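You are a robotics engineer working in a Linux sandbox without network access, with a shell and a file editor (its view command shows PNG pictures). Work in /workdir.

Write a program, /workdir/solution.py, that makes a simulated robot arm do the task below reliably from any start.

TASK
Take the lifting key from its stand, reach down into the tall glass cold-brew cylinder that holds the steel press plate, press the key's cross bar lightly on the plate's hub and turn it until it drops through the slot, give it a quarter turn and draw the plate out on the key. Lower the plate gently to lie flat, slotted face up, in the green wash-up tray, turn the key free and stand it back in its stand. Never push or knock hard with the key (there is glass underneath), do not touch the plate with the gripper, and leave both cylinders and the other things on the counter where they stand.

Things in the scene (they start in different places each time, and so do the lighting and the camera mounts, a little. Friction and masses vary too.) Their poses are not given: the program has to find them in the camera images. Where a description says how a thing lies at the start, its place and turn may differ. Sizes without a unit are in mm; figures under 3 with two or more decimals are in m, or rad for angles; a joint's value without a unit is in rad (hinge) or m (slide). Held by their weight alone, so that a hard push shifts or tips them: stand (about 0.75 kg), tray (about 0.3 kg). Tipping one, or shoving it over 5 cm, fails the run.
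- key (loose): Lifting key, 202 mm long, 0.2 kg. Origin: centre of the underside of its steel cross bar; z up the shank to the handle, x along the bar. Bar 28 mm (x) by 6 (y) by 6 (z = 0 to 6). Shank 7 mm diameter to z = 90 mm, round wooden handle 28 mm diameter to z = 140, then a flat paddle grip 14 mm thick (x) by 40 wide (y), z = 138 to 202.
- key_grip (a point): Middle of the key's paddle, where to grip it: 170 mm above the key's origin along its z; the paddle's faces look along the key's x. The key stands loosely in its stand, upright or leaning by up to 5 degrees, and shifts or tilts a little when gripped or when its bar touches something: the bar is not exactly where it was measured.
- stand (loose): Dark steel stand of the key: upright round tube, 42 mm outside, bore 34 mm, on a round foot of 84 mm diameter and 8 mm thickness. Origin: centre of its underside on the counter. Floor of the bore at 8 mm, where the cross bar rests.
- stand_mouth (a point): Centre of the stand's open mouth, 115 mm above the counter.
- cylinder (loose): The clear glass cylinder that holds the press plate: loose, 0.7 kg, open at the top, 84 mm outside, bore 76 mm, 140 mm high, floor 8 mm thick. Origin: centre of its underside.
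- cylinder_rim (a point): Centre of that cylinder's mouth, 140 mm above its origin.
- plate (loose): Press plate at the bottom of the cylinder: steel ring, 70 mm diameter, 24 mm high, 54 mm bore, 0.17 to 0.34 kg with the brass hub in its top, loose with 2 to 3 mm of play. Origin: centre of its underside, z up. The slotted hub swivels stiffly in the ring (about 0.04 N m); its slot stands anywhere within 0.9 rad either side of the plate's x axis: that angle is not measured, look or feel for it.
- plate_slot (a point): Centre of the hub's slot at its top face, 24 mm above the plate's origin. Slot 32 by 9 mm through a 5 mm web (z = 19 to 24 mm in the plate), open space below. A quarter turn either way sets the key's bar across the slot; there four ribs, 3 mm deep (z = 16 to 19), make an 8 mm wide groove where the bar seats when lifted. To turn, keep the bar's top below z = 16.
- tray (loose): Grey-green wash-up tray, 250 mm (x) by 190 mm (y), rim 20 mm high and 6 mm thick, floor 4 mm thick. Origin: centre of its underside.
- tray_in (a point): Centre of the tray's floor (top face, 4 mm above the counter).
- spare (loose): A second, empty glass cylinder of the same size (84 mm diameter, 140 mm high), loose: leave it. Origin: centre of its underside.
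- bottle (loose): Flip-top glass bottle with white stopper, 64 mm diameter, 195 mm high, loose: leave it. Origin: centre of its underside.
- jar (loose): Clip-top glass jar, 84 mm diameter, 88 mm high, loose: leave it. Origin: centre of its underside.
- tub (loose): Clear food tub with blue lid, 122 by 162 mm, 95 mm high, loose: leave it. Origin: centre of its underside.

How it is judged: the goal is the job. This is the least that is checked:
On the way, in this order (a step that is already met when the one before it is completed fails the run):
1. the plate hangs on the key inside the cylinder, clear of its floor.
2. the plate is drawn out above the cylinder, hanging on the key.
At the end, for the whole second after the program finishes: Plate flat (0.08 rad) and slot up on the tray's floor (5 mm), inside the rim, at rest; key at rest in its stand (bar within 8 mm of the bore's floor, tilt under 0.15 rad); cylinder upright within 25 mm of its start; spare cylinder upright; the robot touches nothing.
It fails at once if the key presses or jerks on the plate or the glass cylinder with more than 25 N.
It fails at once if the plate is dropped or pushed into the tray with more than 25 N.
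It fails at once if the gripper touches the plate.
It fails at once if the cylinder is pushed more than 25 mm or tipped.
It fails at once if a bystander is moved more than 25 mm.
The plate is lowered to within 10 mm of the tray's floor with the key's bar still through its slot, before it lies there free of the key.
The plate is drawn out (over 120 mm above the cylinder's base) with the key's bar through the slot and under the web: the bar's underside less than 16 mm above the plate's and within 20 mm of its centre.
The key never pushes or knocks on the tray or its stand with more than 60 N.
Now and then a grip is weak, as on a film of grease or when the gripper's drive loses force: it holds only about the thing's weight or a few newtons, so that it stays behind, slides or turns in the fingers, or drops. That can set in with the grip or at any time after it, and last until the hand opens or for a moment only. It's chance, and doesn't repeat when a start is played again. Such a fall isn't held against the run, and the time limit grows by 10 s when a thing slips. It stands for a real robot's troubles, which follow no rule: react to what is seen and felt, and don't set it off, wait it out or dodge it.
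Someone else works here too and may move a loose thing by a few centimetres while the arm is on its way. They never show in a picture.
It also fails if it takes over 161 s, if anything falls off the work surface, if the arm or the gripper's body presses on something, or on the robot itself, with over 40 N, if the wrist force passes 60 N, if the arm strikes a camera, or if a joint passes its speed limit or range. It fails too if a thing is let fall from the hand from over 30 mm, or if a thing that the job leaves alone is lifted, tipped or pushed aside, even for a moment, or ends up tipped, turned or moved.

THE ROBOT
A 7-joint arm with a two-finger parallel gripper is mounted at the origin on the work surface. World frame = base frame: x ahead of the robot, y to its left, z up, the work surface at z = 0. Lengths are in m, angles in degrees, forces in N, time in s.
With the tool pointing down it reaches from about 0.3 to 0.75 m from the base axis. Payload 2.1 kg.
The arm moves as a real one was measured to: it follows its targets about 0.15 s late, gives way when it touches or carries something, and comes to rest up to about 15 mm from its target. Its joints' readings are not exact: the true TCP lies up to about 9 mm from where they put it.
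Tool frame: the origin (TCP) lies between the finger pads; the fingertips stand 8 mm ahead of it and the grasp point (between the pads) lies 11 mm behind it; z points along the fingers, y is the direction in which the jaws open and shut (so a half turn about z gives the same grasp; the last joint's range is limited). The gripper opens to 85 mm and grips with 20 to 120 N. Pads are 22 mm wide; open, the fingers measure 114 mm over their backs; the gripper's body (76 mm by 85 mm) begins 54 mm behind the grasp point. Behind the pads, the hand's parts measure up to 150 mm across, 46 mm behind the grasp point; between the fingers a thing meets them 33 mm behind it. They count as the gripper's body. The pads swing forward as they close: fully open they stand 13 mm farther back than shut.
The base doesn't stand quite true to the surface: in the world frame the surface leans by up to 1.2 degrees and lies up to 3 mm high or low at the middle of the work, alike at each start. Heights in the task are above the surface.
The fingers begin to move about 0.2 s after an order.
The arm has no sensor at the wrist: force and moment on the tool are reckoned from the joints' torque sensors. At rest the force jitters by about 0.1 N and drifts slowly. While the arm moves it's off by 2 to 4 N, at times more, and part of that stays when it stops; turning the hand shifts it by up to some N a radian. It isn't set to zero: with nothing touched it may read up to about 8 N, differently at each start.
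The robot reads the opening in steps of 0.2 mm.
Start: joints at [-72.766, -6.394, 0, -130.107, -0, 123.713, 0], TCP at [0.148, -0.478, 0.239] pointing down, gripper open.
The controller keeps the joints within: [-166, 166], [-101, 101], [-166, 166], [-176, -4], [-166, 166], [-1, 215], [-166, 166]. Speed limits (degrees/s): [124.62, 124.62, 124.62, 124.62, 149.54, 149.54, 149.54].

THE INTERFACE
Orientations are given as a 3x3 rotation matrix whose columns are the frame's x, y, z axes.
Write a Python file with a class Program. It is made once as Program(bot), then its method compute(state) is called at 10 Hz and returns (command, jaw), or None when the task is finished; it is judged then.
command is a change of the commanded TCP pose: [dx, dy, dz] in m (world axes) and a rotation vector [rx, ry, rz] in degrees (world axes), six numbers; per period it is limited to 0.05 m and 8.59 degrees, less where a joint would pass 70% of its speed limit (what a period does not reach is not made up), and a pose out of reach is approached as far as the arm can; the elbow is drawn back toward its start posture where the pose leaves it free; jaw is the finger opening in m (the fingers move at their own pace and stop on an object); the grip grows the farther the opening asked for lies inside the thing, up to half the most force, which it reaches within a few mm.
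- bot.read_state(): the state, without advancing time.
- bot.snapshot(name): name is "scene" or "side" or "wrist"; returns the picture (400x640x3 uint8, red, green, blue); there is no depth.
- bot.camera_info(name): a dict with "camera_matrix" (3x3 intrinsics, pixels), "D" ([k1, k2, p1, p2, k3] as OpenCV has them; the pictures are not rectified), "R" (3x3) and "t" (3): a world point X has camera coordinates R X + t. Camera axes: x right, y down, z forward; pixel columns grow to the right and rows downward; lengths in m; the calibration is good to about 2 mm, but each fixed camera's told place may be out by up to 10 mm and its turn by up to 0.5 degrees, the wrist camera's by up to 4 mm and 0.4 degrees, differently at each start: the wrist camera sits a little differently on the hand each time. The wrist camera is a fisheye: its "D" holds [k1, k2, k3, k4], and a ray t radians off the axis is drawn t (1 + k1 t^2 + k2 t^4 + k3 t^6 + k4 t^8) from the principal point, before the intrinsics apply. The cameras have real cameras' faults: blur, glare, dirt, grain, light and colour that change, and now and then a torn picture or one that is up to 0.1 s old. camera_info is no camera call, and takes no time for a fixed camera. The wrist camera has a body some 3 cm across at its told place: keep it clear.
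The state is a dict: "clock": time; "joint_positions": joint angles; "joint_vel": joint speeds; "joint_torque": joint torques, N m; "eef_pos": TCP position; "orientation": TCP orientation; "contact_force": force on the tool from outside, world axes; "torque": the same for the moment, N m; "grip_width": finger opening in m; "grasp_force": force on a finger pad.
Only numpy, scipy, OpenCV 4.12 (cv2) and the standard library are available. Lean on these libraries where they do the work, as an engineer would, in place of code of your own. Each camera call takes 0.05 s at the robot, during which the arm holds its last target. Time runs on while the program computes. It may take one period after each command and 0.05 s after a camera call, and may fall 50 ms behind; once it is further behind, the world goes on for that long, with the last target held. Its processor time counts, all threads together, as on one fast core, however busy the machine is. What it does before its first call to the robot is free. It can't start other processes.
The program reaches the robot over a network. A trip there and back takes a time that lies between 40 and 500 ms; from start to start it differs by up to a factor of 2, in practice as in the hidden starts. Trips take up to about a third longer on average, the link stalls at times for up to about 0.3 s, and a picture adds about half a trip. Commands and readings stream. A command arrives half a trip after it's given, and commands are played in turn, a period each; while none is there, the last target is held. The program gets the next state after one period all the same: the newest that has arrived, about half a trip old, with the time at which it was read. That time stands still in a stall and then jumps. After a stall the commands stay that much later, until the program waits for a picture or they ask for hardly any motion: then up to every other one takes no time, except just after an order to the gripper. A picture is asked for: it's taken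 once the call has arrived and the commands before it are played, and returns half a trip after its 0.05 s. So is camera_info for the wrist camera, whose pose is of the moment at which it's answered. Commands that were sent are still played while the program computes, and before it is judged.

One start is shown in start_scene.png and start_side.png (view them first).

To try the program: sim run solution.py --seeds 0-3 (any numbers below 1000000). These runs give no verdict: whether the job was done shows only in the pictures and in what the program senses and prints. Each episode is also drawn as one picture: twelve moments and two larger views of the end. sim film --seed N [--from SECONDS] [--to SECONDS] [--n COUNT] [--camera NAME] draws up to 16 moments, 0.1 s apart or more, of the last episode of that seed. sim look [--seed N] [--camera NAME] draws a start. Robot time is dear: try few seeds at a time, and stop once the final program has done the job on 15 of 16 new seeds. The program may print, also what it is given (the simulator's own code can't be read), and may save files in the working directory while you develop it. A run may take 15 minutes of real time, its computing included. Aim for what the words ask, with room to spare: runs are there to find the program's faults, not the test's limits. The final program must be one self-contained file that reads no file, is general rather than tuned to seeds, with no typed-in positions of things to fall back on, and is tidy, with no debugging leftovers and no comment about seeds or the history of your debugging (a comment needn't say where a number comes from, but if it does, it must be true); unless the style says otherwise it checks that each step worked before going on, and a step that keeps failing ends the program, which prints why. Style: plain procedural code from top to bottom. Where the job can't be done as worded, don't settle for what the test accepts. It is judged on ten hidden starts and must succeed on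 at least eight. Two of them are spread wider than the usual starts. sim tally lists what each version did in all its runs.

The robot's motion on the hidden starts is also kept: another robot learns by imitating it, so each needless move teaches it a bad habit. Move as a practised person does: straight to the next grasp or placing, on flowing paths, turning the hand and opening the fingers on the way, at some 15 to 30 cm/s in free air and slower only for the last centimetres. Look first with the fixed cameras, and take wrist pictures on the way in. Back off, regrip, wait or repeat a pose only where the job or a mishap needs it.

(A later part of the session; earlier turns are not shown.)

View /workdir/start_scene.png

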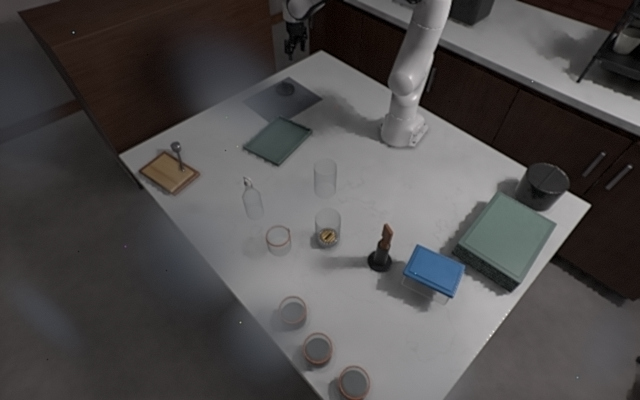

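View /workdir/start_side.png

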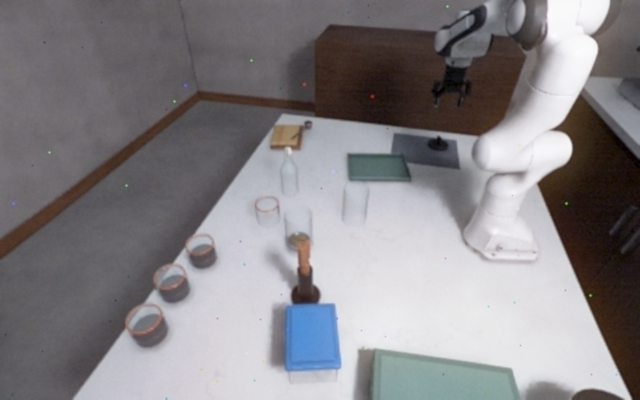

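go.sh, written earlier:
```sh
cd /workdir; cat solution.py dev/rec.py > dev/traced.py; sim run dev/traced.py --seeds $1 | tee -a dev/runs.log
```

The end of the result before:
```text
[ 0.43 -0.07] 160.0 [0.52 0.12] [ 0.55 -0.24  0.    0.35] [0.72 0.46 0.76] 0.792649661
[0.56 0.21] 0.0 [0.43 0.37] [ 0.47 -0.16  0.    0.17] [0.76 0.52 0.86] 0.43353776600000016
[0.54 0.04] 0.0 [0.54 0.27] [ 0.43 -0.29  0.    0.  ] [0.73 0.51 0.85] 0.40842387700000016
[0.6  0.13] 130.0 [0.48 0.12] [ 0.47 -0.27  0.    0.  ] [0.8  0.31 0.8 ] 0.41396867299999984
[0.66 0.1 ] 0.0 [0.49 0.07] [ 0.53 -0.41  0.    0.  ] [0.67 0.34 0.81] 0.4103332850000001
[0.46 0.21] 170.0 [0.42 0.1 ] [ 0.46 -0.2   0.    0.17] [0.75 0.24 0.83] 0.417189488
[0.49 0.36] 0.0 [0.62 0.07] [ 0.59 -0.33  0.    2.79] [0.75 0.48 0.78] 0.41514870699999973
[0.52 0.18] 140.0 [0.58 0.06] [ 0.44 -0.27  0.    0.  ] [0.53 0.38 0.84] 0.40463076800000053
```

```bash
cd /workdir; bash dev/go.sh 0-3
```

```text
seed 0: stopped at 51.66 s: the force at the wrist passed 60 N (51.66 s, 2.16 s of it while the program computed)
  peaks (forces smoothed over 0.04 s; joint_speed as a share of its limit): {'wrist_N': 60.19, 'joint_speed': 0.42}
  printed:
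    /workdir/data/r_10193.pkl
    namespace(stand=array([0.6 , 0.13, 0.  , 0.  , 0.  , 0.  ]), key_yaw=np.float64(2.2689280275926285), hub=array([0.48, 0.12, 0.03, 0.  , 0.  , 0.  ]), tray=array([ 0.47, -0.27,  0.  ,  0.  ,  0.  ,  0.  ])) [0.8  0.33 0.81]
    6.3 hover [-1.11  3.73 -1.25 -3.85 14.51  6.68] stand [618.06 119.32  -3.28   0.     0.     0.  ] key [ 619.49  118.42    4.72 2291.35  -24.95  -37.53] True
    8.6 grip [-1.81 -0.54 -3.2  -4.59 -2.   -0.53] 0.013255 58.801605105400085
    11.7 over cyl [  1.58  -9.48   1.76   8.18 -30.16  -5.31]
    11.7 in hand [-1.77  3.22  4.06  0.   -7.44 11.5 ] [0.6  0.65 1.   0.97]
    11.7 hub [  507.38   104.73    26.71 -1525.01     0.       0.  ] True
    14.2 low [-0.78 -0.75 -2.45 -3.35  5.8   6.31]
    14.2    check [-0.9  -0.54  0.95  0.   -3.53  5.07] [0.67 0.49 0.92 1.  ]
    14.2 hub [  504.33   105.51    30.18 -1541.52     0.       0.  ] True
    15.8 land [-0.6   1.28  0.76  1.88  0.18 -0.48] [-6.98 -5.58 -5.57]
    16.7 land [-0.65  1.68  1.98  1.82  0.42 -1.56] [-7.35 -4.62 -3.77]
    17.5 land [-0.52  1.8   5.82  1.73  0.53 -2.16] [-7.79 -5.5  -1.87]
    17.5 hub at touch [  505.31   105.81    26.02 -1545.8      0.       0.  ]
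    19.4 turned [ 4.11  0.51  5.61 -0.02  0.54 -1.12] drop -0.6 [-5.97 -2.33 -3.72]
    20.3    check [-0.94 -0.5   0.84  0.    0.91  3.05] [0.46 0.52 1.   0.97]
    20.3 hub [  504.78   104.63    26.03 -1533.79     0.       0.  ] True
    21.6 turned [-2.73 -1.64  0.83 -5.38 -0.97  3.42] drop 4.2 [-5.96 -0.59 -5.11]
    25.0 under [-3.55  0.73  2.2   3.33 -3.09 14.74] [ 2.    0.99 -4.8 ]
    25.0    check [  2.11   1.59   0.04   0.    11.53 -11.2 ] [0.59 0.89 0.  ]
    25.2 hub [  500.57   101.35    26.05 -1485.53     0.       0.  ] True miss along/across 3.9313550196628957 -1.0025918627188104 2.579326124710731 15.810982920219333
    26.7 under [ 0.68 -0.53 -0.34 -3.64 -0.23  0.48] [ 1.91  0.49 -5.05]
    26.7    check [  1.81   1.75   0.01   0.    13.61 -10.03] [0.45 0.91 0.  ]
    26.9 hub [  500.55   101.2     26.06 -1531.99     0.       0.  ] True miss along/across -0.4036592953550017 -0.6875543498317933 -2.463894289513071 15.850779730730107
    28.4 under [ 0.69 -0.36 -0.07  2.49  0.1  -0.5 ] [ 0.59  0.91 -5.1 ]
    28.4    check [  1.95   1.52   0.07   0.    12.15 -10.69] [0.48 0.89 0.  ]
    28.7 hub [  500.41   101.36    26.07 -1529.14     0.       0.  ] True miss along/across -0.5490552124220603 -0.8137511993992733 0.0301651368550586 15.578972628866824
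    30.5 lifted [-0.23  0.15 -1.1  -0.47  0.33  2.36] [ 3.39  1.8  -8.16]
    30.5    check [ 1.11  1.16  0.35  0.   11.52 -6.91] [0.48 0.89 0.  ]
    30.5 hanging [  -0.73   -0.03   11.01 1533.67   -3.02  -23.52] True
    35.2 over tray [-2.29  0.64 -4.05  1.74 -1.54  0.21] [ 3.49  2.26 -6.75]
    35.2    check [ 0.81  1.12  0.36  0.   13.26 -5.57] [0.43 0.89 0.  ]
    35.2 hanging [  -0.79    0.29   11.01 1596.3     1.54   -0.21] True
    35.2 tray [ 477.95 -295.4   -17.33  -72.85    0.      0.  ] True
    37.8 floor [ 0.92  0.93 11.85  0.69  1.81 -3.7 ] [ 1.33 -0.29  4.88]
    41.0 under [ 10.5    5.23   4.23 -10.6   23.02 -14.95] [-7.46  0.62 -4.88]
    41.0    check [ -2.03  -6.27   1.39   0.   -14.48   2.47] [0.47 0.58 0.  ]
    41.2 hub [  488.98  -291.04    19.53 -1515.2      0.       0.  ] True miss along/across 1.7597658546966264 -0.4759951683023267 -0.15421105945628447 13.785386362487547
    42.4 under [-0.27  0.24  1.54 -0.1  -0.56 -0.78] [-6.55 -0.03 -5.27]
    42.4    check [ -2.1   -7.86   1.25   0.   -13.81  -1.45] [0.55 0.36 0.  ]
    42.6 hub [  488.58  -291.06    19.55 -1526.87     0.       0.  ] True miss along/across 0.2630745018989612 -0.15705178355871133 -0.6629068160762229 13.978628494413906
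    44.4 out [ 1.74 -0.23  0.22  5.38 -1.15 -3.01] [-6.84 -2.53 -6.51]
    44.4    check [-1.02 -0.48  1.01  0.    2.54  2.9 ] [0.28 0.7  1.   1.  ]
    44.4 left [ -0.16  -0.68   0.02 -10.68   0.     0.  ] True
    48.6    check [-0.26 -0.37  0.82  0.   -2.9   1.2 ] [0.73 0.41 1.   0.97]
    48.6 stand [626.19 106.64  -3.98   0.    -3.94  -1.19] True
    50.5 mouth [  1.03  -6.9   10.85   2.51 -17.1    0.74] [-7.96 -2.78  7.79]
seed 1: stopped at 50.71 s: the force at the wrist passed 60 N (50.71 s, 2.1 s of it while the program computed)
  peaks (forces smoothed over 0.04 s; joint_speed as a share of its limit): {'wrist_N': 60.72, 'joint_speed': 0.42}
  printed:
    /workdir/data/r_10191.pkl
    namespace(stand=array([0.56, 0.21, 0.  , 0.  , 0.  , 0.  ]), key_yaw=np.float64(0.0), hub=array([0.43, 0.37, 0.03, 0.  , 0.  , 0.  ]), tray=array([ 0.47, -0.16,  0.  ,  0.17,  0.  ,  0.  ])) [0.76 0.53 0.86]
    7.4 hover [ 1.01  4.74 -1.9  -4.33 17.23 -0.39] stand [579.62 206.89  -2.59   0.     0.     0.  ] key [ 583.14  202.81    5.41 2990.62  -34.85  -52.54] True
    9.9 grip [-4.39 -2.   -2.7  -3.05 -3.88  9.54] 0.013255 58.29893946647644
    13.6 over cyl [  4.23  -5.48   1.23   4.83 -23.42 -14.96]
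    13.6 in hand [ 2.93  8.47  2.54  0.   14.48  9.44] [0.57 0.33 1.   0.79]
    13.6 hub [441.69 366.54  25.82 139.15   0.     0.  ] True
    16.4 low [-1.1  -1.93 -1.5  -3.34  1.38  6.07]
    16.4    check [-1.28  0.23  0.24  0.    3.52  6.85] [0.43 0.55 1.   1.  ]
    16.4 hub [431.82 368.78  26.42 156.43   0.     0.  ] True
    18.2 land [-1.12  0.92  2.47  3.69  0.16 -1.03] [-7.72  5.48  1.85]
    18.2 hub at touch [431.86 368.63  26.89 158.9    0.     0.  ]
    20.1 turned [ 3.17 -0.42  1.24  1.49 -1.68 -6.69] drop 3.8 [-6.16  4.49 -3.64]
    23.5 under [  1.01  -2.69   2.9    0.28 -10.03   0.05] [ 2.17  5.93 -1.44]
    23.5    check [ 1.19  0.89  0.23  0.    7.02 -8.11] [0.4  0.92 0.  ]
    23.7 hub [437.07 366.51  26.9  180.14   0.     0.  ] True miss along/across 4.230840312405606 -0.19335024097978337 1.2178057093366665 15.10067803000087
    25.2 under [ 0.09  0.07 -0.06 -3.41 -0.72 -0.43] [ 2.13  6.02 -1.95]
    25.2    check [  1.52   0.46   0.06   0.     5.83 -10.43] [0.36 0.92 0.  ]
    25.4 hub [437.04 366.44  26.9  171.65   0.     0.  ] True miss along/across -0.13204608320209973 -0.11269058802971381 -0.29366293353671247 15.572978509587918
    27.2 lifted [ 0.44  1.   -1.66  1.45  0.33  1.71] [ 1.82  3.55 -5.31]
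    27.2    check [ 0.17  0.5   0.71  0.    7.   -4.  ] [0.63 0.91 0.  ]
    27.2 hanging [  -7.22   -1.06   11.   1462.97   10.6     0.36] True
    32.5 over tray [-2.01  2.22 -3.53  2.65  5.13 -5.5 ] [ 0.54  5.09 -4.94]
    32.5    check [ 0.25  1.41  0.37  0.   13.75 -5.69] [0.6  0.91 0.  ]
    32.5 hanging [  -9.47    5.15   11.   1038.48   -5.13    5.5 ] True
    32.5 tray [ 449.36 -187.66  -11.09  164.8     0.      0.  ] True
    35.3 floor [ 2.67  0.74  5.23  1.61 -0.26 -1.68] [ 1.16  4.9  -0.22]
    38.0 under [ 0.77  0.22  5.65 -0.74  2.29  7.65] [-2.17  8.11 -3.62]
    38.0    check [  2.51   4.01  -0.01   0.    24.19 -15.19] [0.38 0.51 0.  ]
    38.3 hub [ 440.9  -179.93   19.14 -501.85    0.      0.  ] True miss along/across -13.685963287912298 0.21042694382343202 -8.300568837543409 12.354868494284004
    41.0 under [ 0.63  0.18 -1.93  1.73 -0.08 -7.52] [-1.84  8.02 -2.16]
    41.0    check [ -2.65  -6.52   0.7    0.   -22.08   7.11] [0.46 0.54 0.  ]
    41.3 hub [ 442.06 -179.57   19.14 -476.11    0.      0.  ] True miss along/across 0.39608031804582006 0.39499952289705864 1.380079299676993 17.439956306981585
    43.2 out [ 2.74 -0.2   2.33 -2.09  1.64  2.47] [-3.79  6.65 -4.52]
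    43.2    check [-1.24  0.44  0.43  0.    5.71  3.87] [0.37 0.61 1.   1.  ]
    43.2 left [-0.18 -0.91  0.   -8.43  0.    0.  ] True
    47.5    check [-1.4  -0.34  0.4   0.   -6.91  8.85] [0.71 0.46 1.   1.  ]
    47.5 stand [589.56 201.45  -2.91   0.     2.15 -15.2 ] True
    49.5 mouth [-0.44 -1.86  9.54 -5.24  2.22 -2.22] [-3.33  5.82  8.61]
seed 2: ran (33.44 s, 1.6 s of it while the program computed)
  peaks (forces smoothed over 0.04 s; joint_speed as a share of its limit): {'wrist_N': 21.68, 'joint_speed': 0.3}
  printed:
    /workdir/data/r_10188.pkl
    namespace(stand=array([ 0.43, -0.07,  0.  ,  0.  ,  0.  ,  0.  ]), key_yaw=np.float64(2.792526803190927), hub=array([0.52, 0.12, 0.03, 0.  , 0.  , 0.  ]), tray=array([ 0.55, -0.24,  0.  ,  0.35,  0.  ,  0.  ])) [0.72 0.46 0.76]
    6.0 hover [ 1.44 -1.64 -3.06 -2.54 -3.3  -0.84] stand [426.41 -97.34  -6.46   0.     0.     0.  ] key [ 426.79 -100.66    1.54 2806.97  -21.6   -28.22] True
    8.2 grip [-2.87  3.87 -1.45 -6.97 14.23  5.23] 0.013255 52.46880769729614
    11.7 over cyl [ 0.88  1.05 -0.53  2.94  0.5  -1.67]
    11.7 in hand [  2.52  39.06   2.34   0.   153.83 -16.71] [0.33 0.6  0.25 0.54]
    11.7 hub [521.4   97.31  24.26 423.14   0.     0.  ] True
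    14.4 low [-1.96 -3.99 -4.23 -7.68 -2.33 12.39]
    14.4    check [  -4.16  -39.47   -1.41    0.   -181.06   23.65] [0.29 0.82 0.92 0.93]
    14.4 hub [512.36 106.7   24.86 326.08   0.     0.  ] True
    17.6 land [  5.5   -2.7   22.9    1.08  -7.45 -18.11] [-6.22 -2.88 12.19]
    17.6 hub at touch [514.41 102.78  45.77  60.44   0.     0.  ]
    19.8 turned [-5.06  4.38 10.35  7.21  8.63  5.46] drop -0.9 [-2.82  0.65 -5.31]
    20.9    check [  -3.66  -38.66   -1.45    0.   -177.45   20.35] [0.65 1.   1.   0.59]
    20.9 hub [508.12 119.14  45.77 315.97   0.     0.  ] False
    22.3 turned [-0.31 -0.05  9.56 -5.59 -2.42  4.81] drop -4.6 [-1.63 -1.3  -5.44]
    23.2    check [  -3.8   -38.98   -1.3     0.   -177.98   21.08] [0.54 1.   1.   0.76]
    23.2 hub [504.2  130.59  45.77 567.86   0.     0.  ] False
    25.1 turned [-1.02 -2.38  6.06 -0.02 -3.73  6.3 ] drop -1.1 [-2.65 -3.42 -4.01]
    25.9    check [  -3.76  -39.54   -1.24    0.   -186.89   21.17] [0.51 0.73 1.   0.97]
    25.9 hub [504.77 138.75  45.77 320.59   0.     0.  ] False
    27.8 turned [ 1.21  1.66  8.19  6.86  1.84 -1.5 ] drop -3.2 [-2.98 -1.92 -3.88]
    28.7    check [  -4.11  -38.9    -1.25    0.   -178.28   22.58] [0.48 0.93 1.   0.72]
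    28.7 hub [497.67 150.38  45.77 617.52   0.     0.  ] False
    30.6 turned [-1.04 -1.5   6.11 -5.9  -2.39  1.46] drop -1.1 [-3.47 -1.41 -4.58]
    31.6    check [  -4.34  -39.74   -1.18    0.   -189.48   28.63] [0.49 0.3  1.   0.93]
    31.6 hub [497.51 158.93  45.77 344.82   0.     0.  ] False
    Stopped: no drop
seed 3: ran (69.51 s, 2.42 s of it while the program computed)
  peaks (forces smoothed over 0.04 s; joint_speed as a share of its limit): {'wrist_N': 39.0, 'joint_speed': 0.41}; upsets: ['tray was moved 25 mm at 4.4 s']
  printed:
    /workdir/data/r_10189.pkl
    namespace(stand=array([0.54, 0.04, 0.  , 0.  , 0.  , 0.  ]), key_yaw=np.float64(0.0), hub=array([0.54, 0.27, 0.03, 0.  , 0.  , 0.  ]), tray=array([ 0.43, -0.29,  0.  ,  0.  ,  0.  ,  0.  ])) [0.73 0.51 0.85]
    7.4 hover [ 1.    4.69 -3.08 -6.66 15.89 -2.95] stand [546.71  37.16  -3.19   0.     0.     0.  ] key [549.52  34.05   4.81 491.17 -26.75 -48.12] True
    10.3 grip [-4.05 -0.85 -1.21 -3.3  -2.73 11.04] 0.013255 58.215980529785156
    14.1 over cyl [  4.34   0.64  -0.76   2.53   2.27 -10.11]
    14.1 in hand [ 1.36  5.68  0.95  0.   12.19 -2.17] [0.56 0.96 1.   0.69]
    14.1 hub [  547.88   264.83    25.51 -1450.43     0.       0.  ] True
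    17.8 low [ -2.55  -9.19   0.91   5.24 -24.46   5.28]
    17.8    check [-0.92 -0.47  0.12  0.    3.68  1.01] [0.42 0.65 0.78 0.9 ]
    17.8 hub [  545.09   267.63    29.89 -1415.18     0.       0.  ] True
    19.9 land [-0.56  0.46  2.31  0.98  1.91 -1.91] [-0.76 -1.19  1.92]
    19.9 hub at touch [  545.01   267.59    30.19 -1418.49     0.       0.  ]
    22.0 turned [ 0.77 -2.04 -0.3   0.71 -6.17 -0.68] drop 5.3 [-0.17 -0.28 -0.15]
    25.4 under [  0.55  -2.22   1.68   1.48 -11.9    4.  ] [-0.06  1.05 -2.74]
    25.4    check [-0.56  1.59 -0.13  0.    7.6   2.81] [0.33 0.94 0.  ]
    25.7 hub [  545.28   264.38    30.2  -1398.72     0.       0.  ] True miss along/across 0.9266037852483344 -0.4405707014119216 1.0632215064771493 16.32621685672508
    27.1 under [ 0.61  0.66 -0.7  -4.65  3.21  1.42] [ 1.16  0.84 -2.58]
    27.1    check [-0.49  1.74 -0.16  0.    9.    2.44] [0.36 0.94 0.  ]
    27.4 hub [  545.57   264.96    30.2  -1397.68     0.       0.  ] True miss along/across 0.08547417185479629 -0.3056291513814541 0.3224729535168044 16.20212698526768
    29.3 lifted [-1.22  4.37 -1.12 -1.83  9.14  6.01] [ 2.27  1.02 -5.66]
    29.3    check [-0.45  1.78 -0.23  0.    9.03  2.02] [0.36 0.94 0.  ]
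    29.3 hanging [   2.52  -12.12   11.   1705.2    28.15  -14.18] True
    34.8 over tray [-5.58 -1.38 -0.04  6.03 -9.8  -8.97] [ 2.53  1.55 -4.89]
    34.8    check [-1.22  2.79  0.22  0.   19.68  4.47] [0.71 0.96 0.  ]
    34.8 hanging [   2.92  -12.39   11.   1851.02    9.8     8.97] True
    34.8 tray [ 415.35 -282.8   -18.98   68.02    0.      0.  ] True
    37.3 floor [ 1.63 -1.87 13.64  0.69 -0.63  4.53] [ 0.33  1.58 11.05]
    39.5 under [ 5.06 -0.51  1.02 -3.05  3.51 -1.2 ] [ 1.99  1.72 -0.16]
    39.5    check [-1.51  3.55  0.33  0.   27.01  4.1 ] [0.44 0.96 0.  ]
    39.7 hub [  430.9   -294.83    19.66 -1405.75     0.       0.  ] True miss along/across 5.9541516238969665 -1.2208924471265563 67.55486202944192 18.56000405440888
    52.8 under [-0.03  1.55  1.14 -0.26  2.16 -2.14] [-1.21  1.17 -3.45]
    52.8    check [-1.84  2.92  0.42  0.   25.14  4.76] [0.39 0.59 0.  ]
    53.0 hub [  429.68  -292.93    19.67 -1442.82     0.       0.  ] True miss along/across -0.5012791811583613 -1.1388755506060684 -2.1109808125409515 15.926126560179446
    54.6 under [ 0.81 -0.58 -0.3   2.7  -0.02 -0.05] [-0.89  0.44 -1.64]
    54.6    check [ -2.83  -7.65   0.75   0.   -26.91   8.35] [0.6  0.64 0.  ]
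    54.9 hub [  429.64  -292.94    19.68 -1449.62     0.       0.  ] True miss along/across -0.6703284036443955 -0.7767274783958822 -0.5394466208915392 15.802103346016686
    56.9 out [ 0.62 -0.08  0.73 -0.38  1.07  0.13] [ 0.6  -1.4  -4.12]
    56.9    check [-0.83 -0.93  0.41  0.   -1.06 -0.78] [0.34 0.65 1.   0.93]
    56.9 left [-0.37 -0.61  0.    0.55  0.    0.  ] True
    61.0    check [ 0.24 -0.46 -0.07  0.   -3.5  -4.25] [0.67 0.6  1.   0.97]
    61.0 stand [553.28  31.72  -6.37   0.    -3.73  -2.92] True
    63.1 mouth [-0.43 -1.62 12.11 -2.02  2.02 -2.39] [-4.37  0.65 10.4 ]
    64.9 floor [ -1.22   1.75 -14.14  -0.47  -1.74   8.55] [-2.37 -0.12 -0.58]
    67.8 end [546.46  32.32  -5.87   0.     0.     0.  ] [ 537.07   31.19    2.13 1668.2   -22.9    77.15] True
seed 0 drawn, picture: /workdir/pics/film_18_0.png
seed 1 drawn, picture: /workdir/pics/film_18_1.png
seed 2 drawn, picture: /workdir/pics/film_18_2.png
seed 3 drawn, picture: /workdir/pics/film_18_3.png
4 run
```

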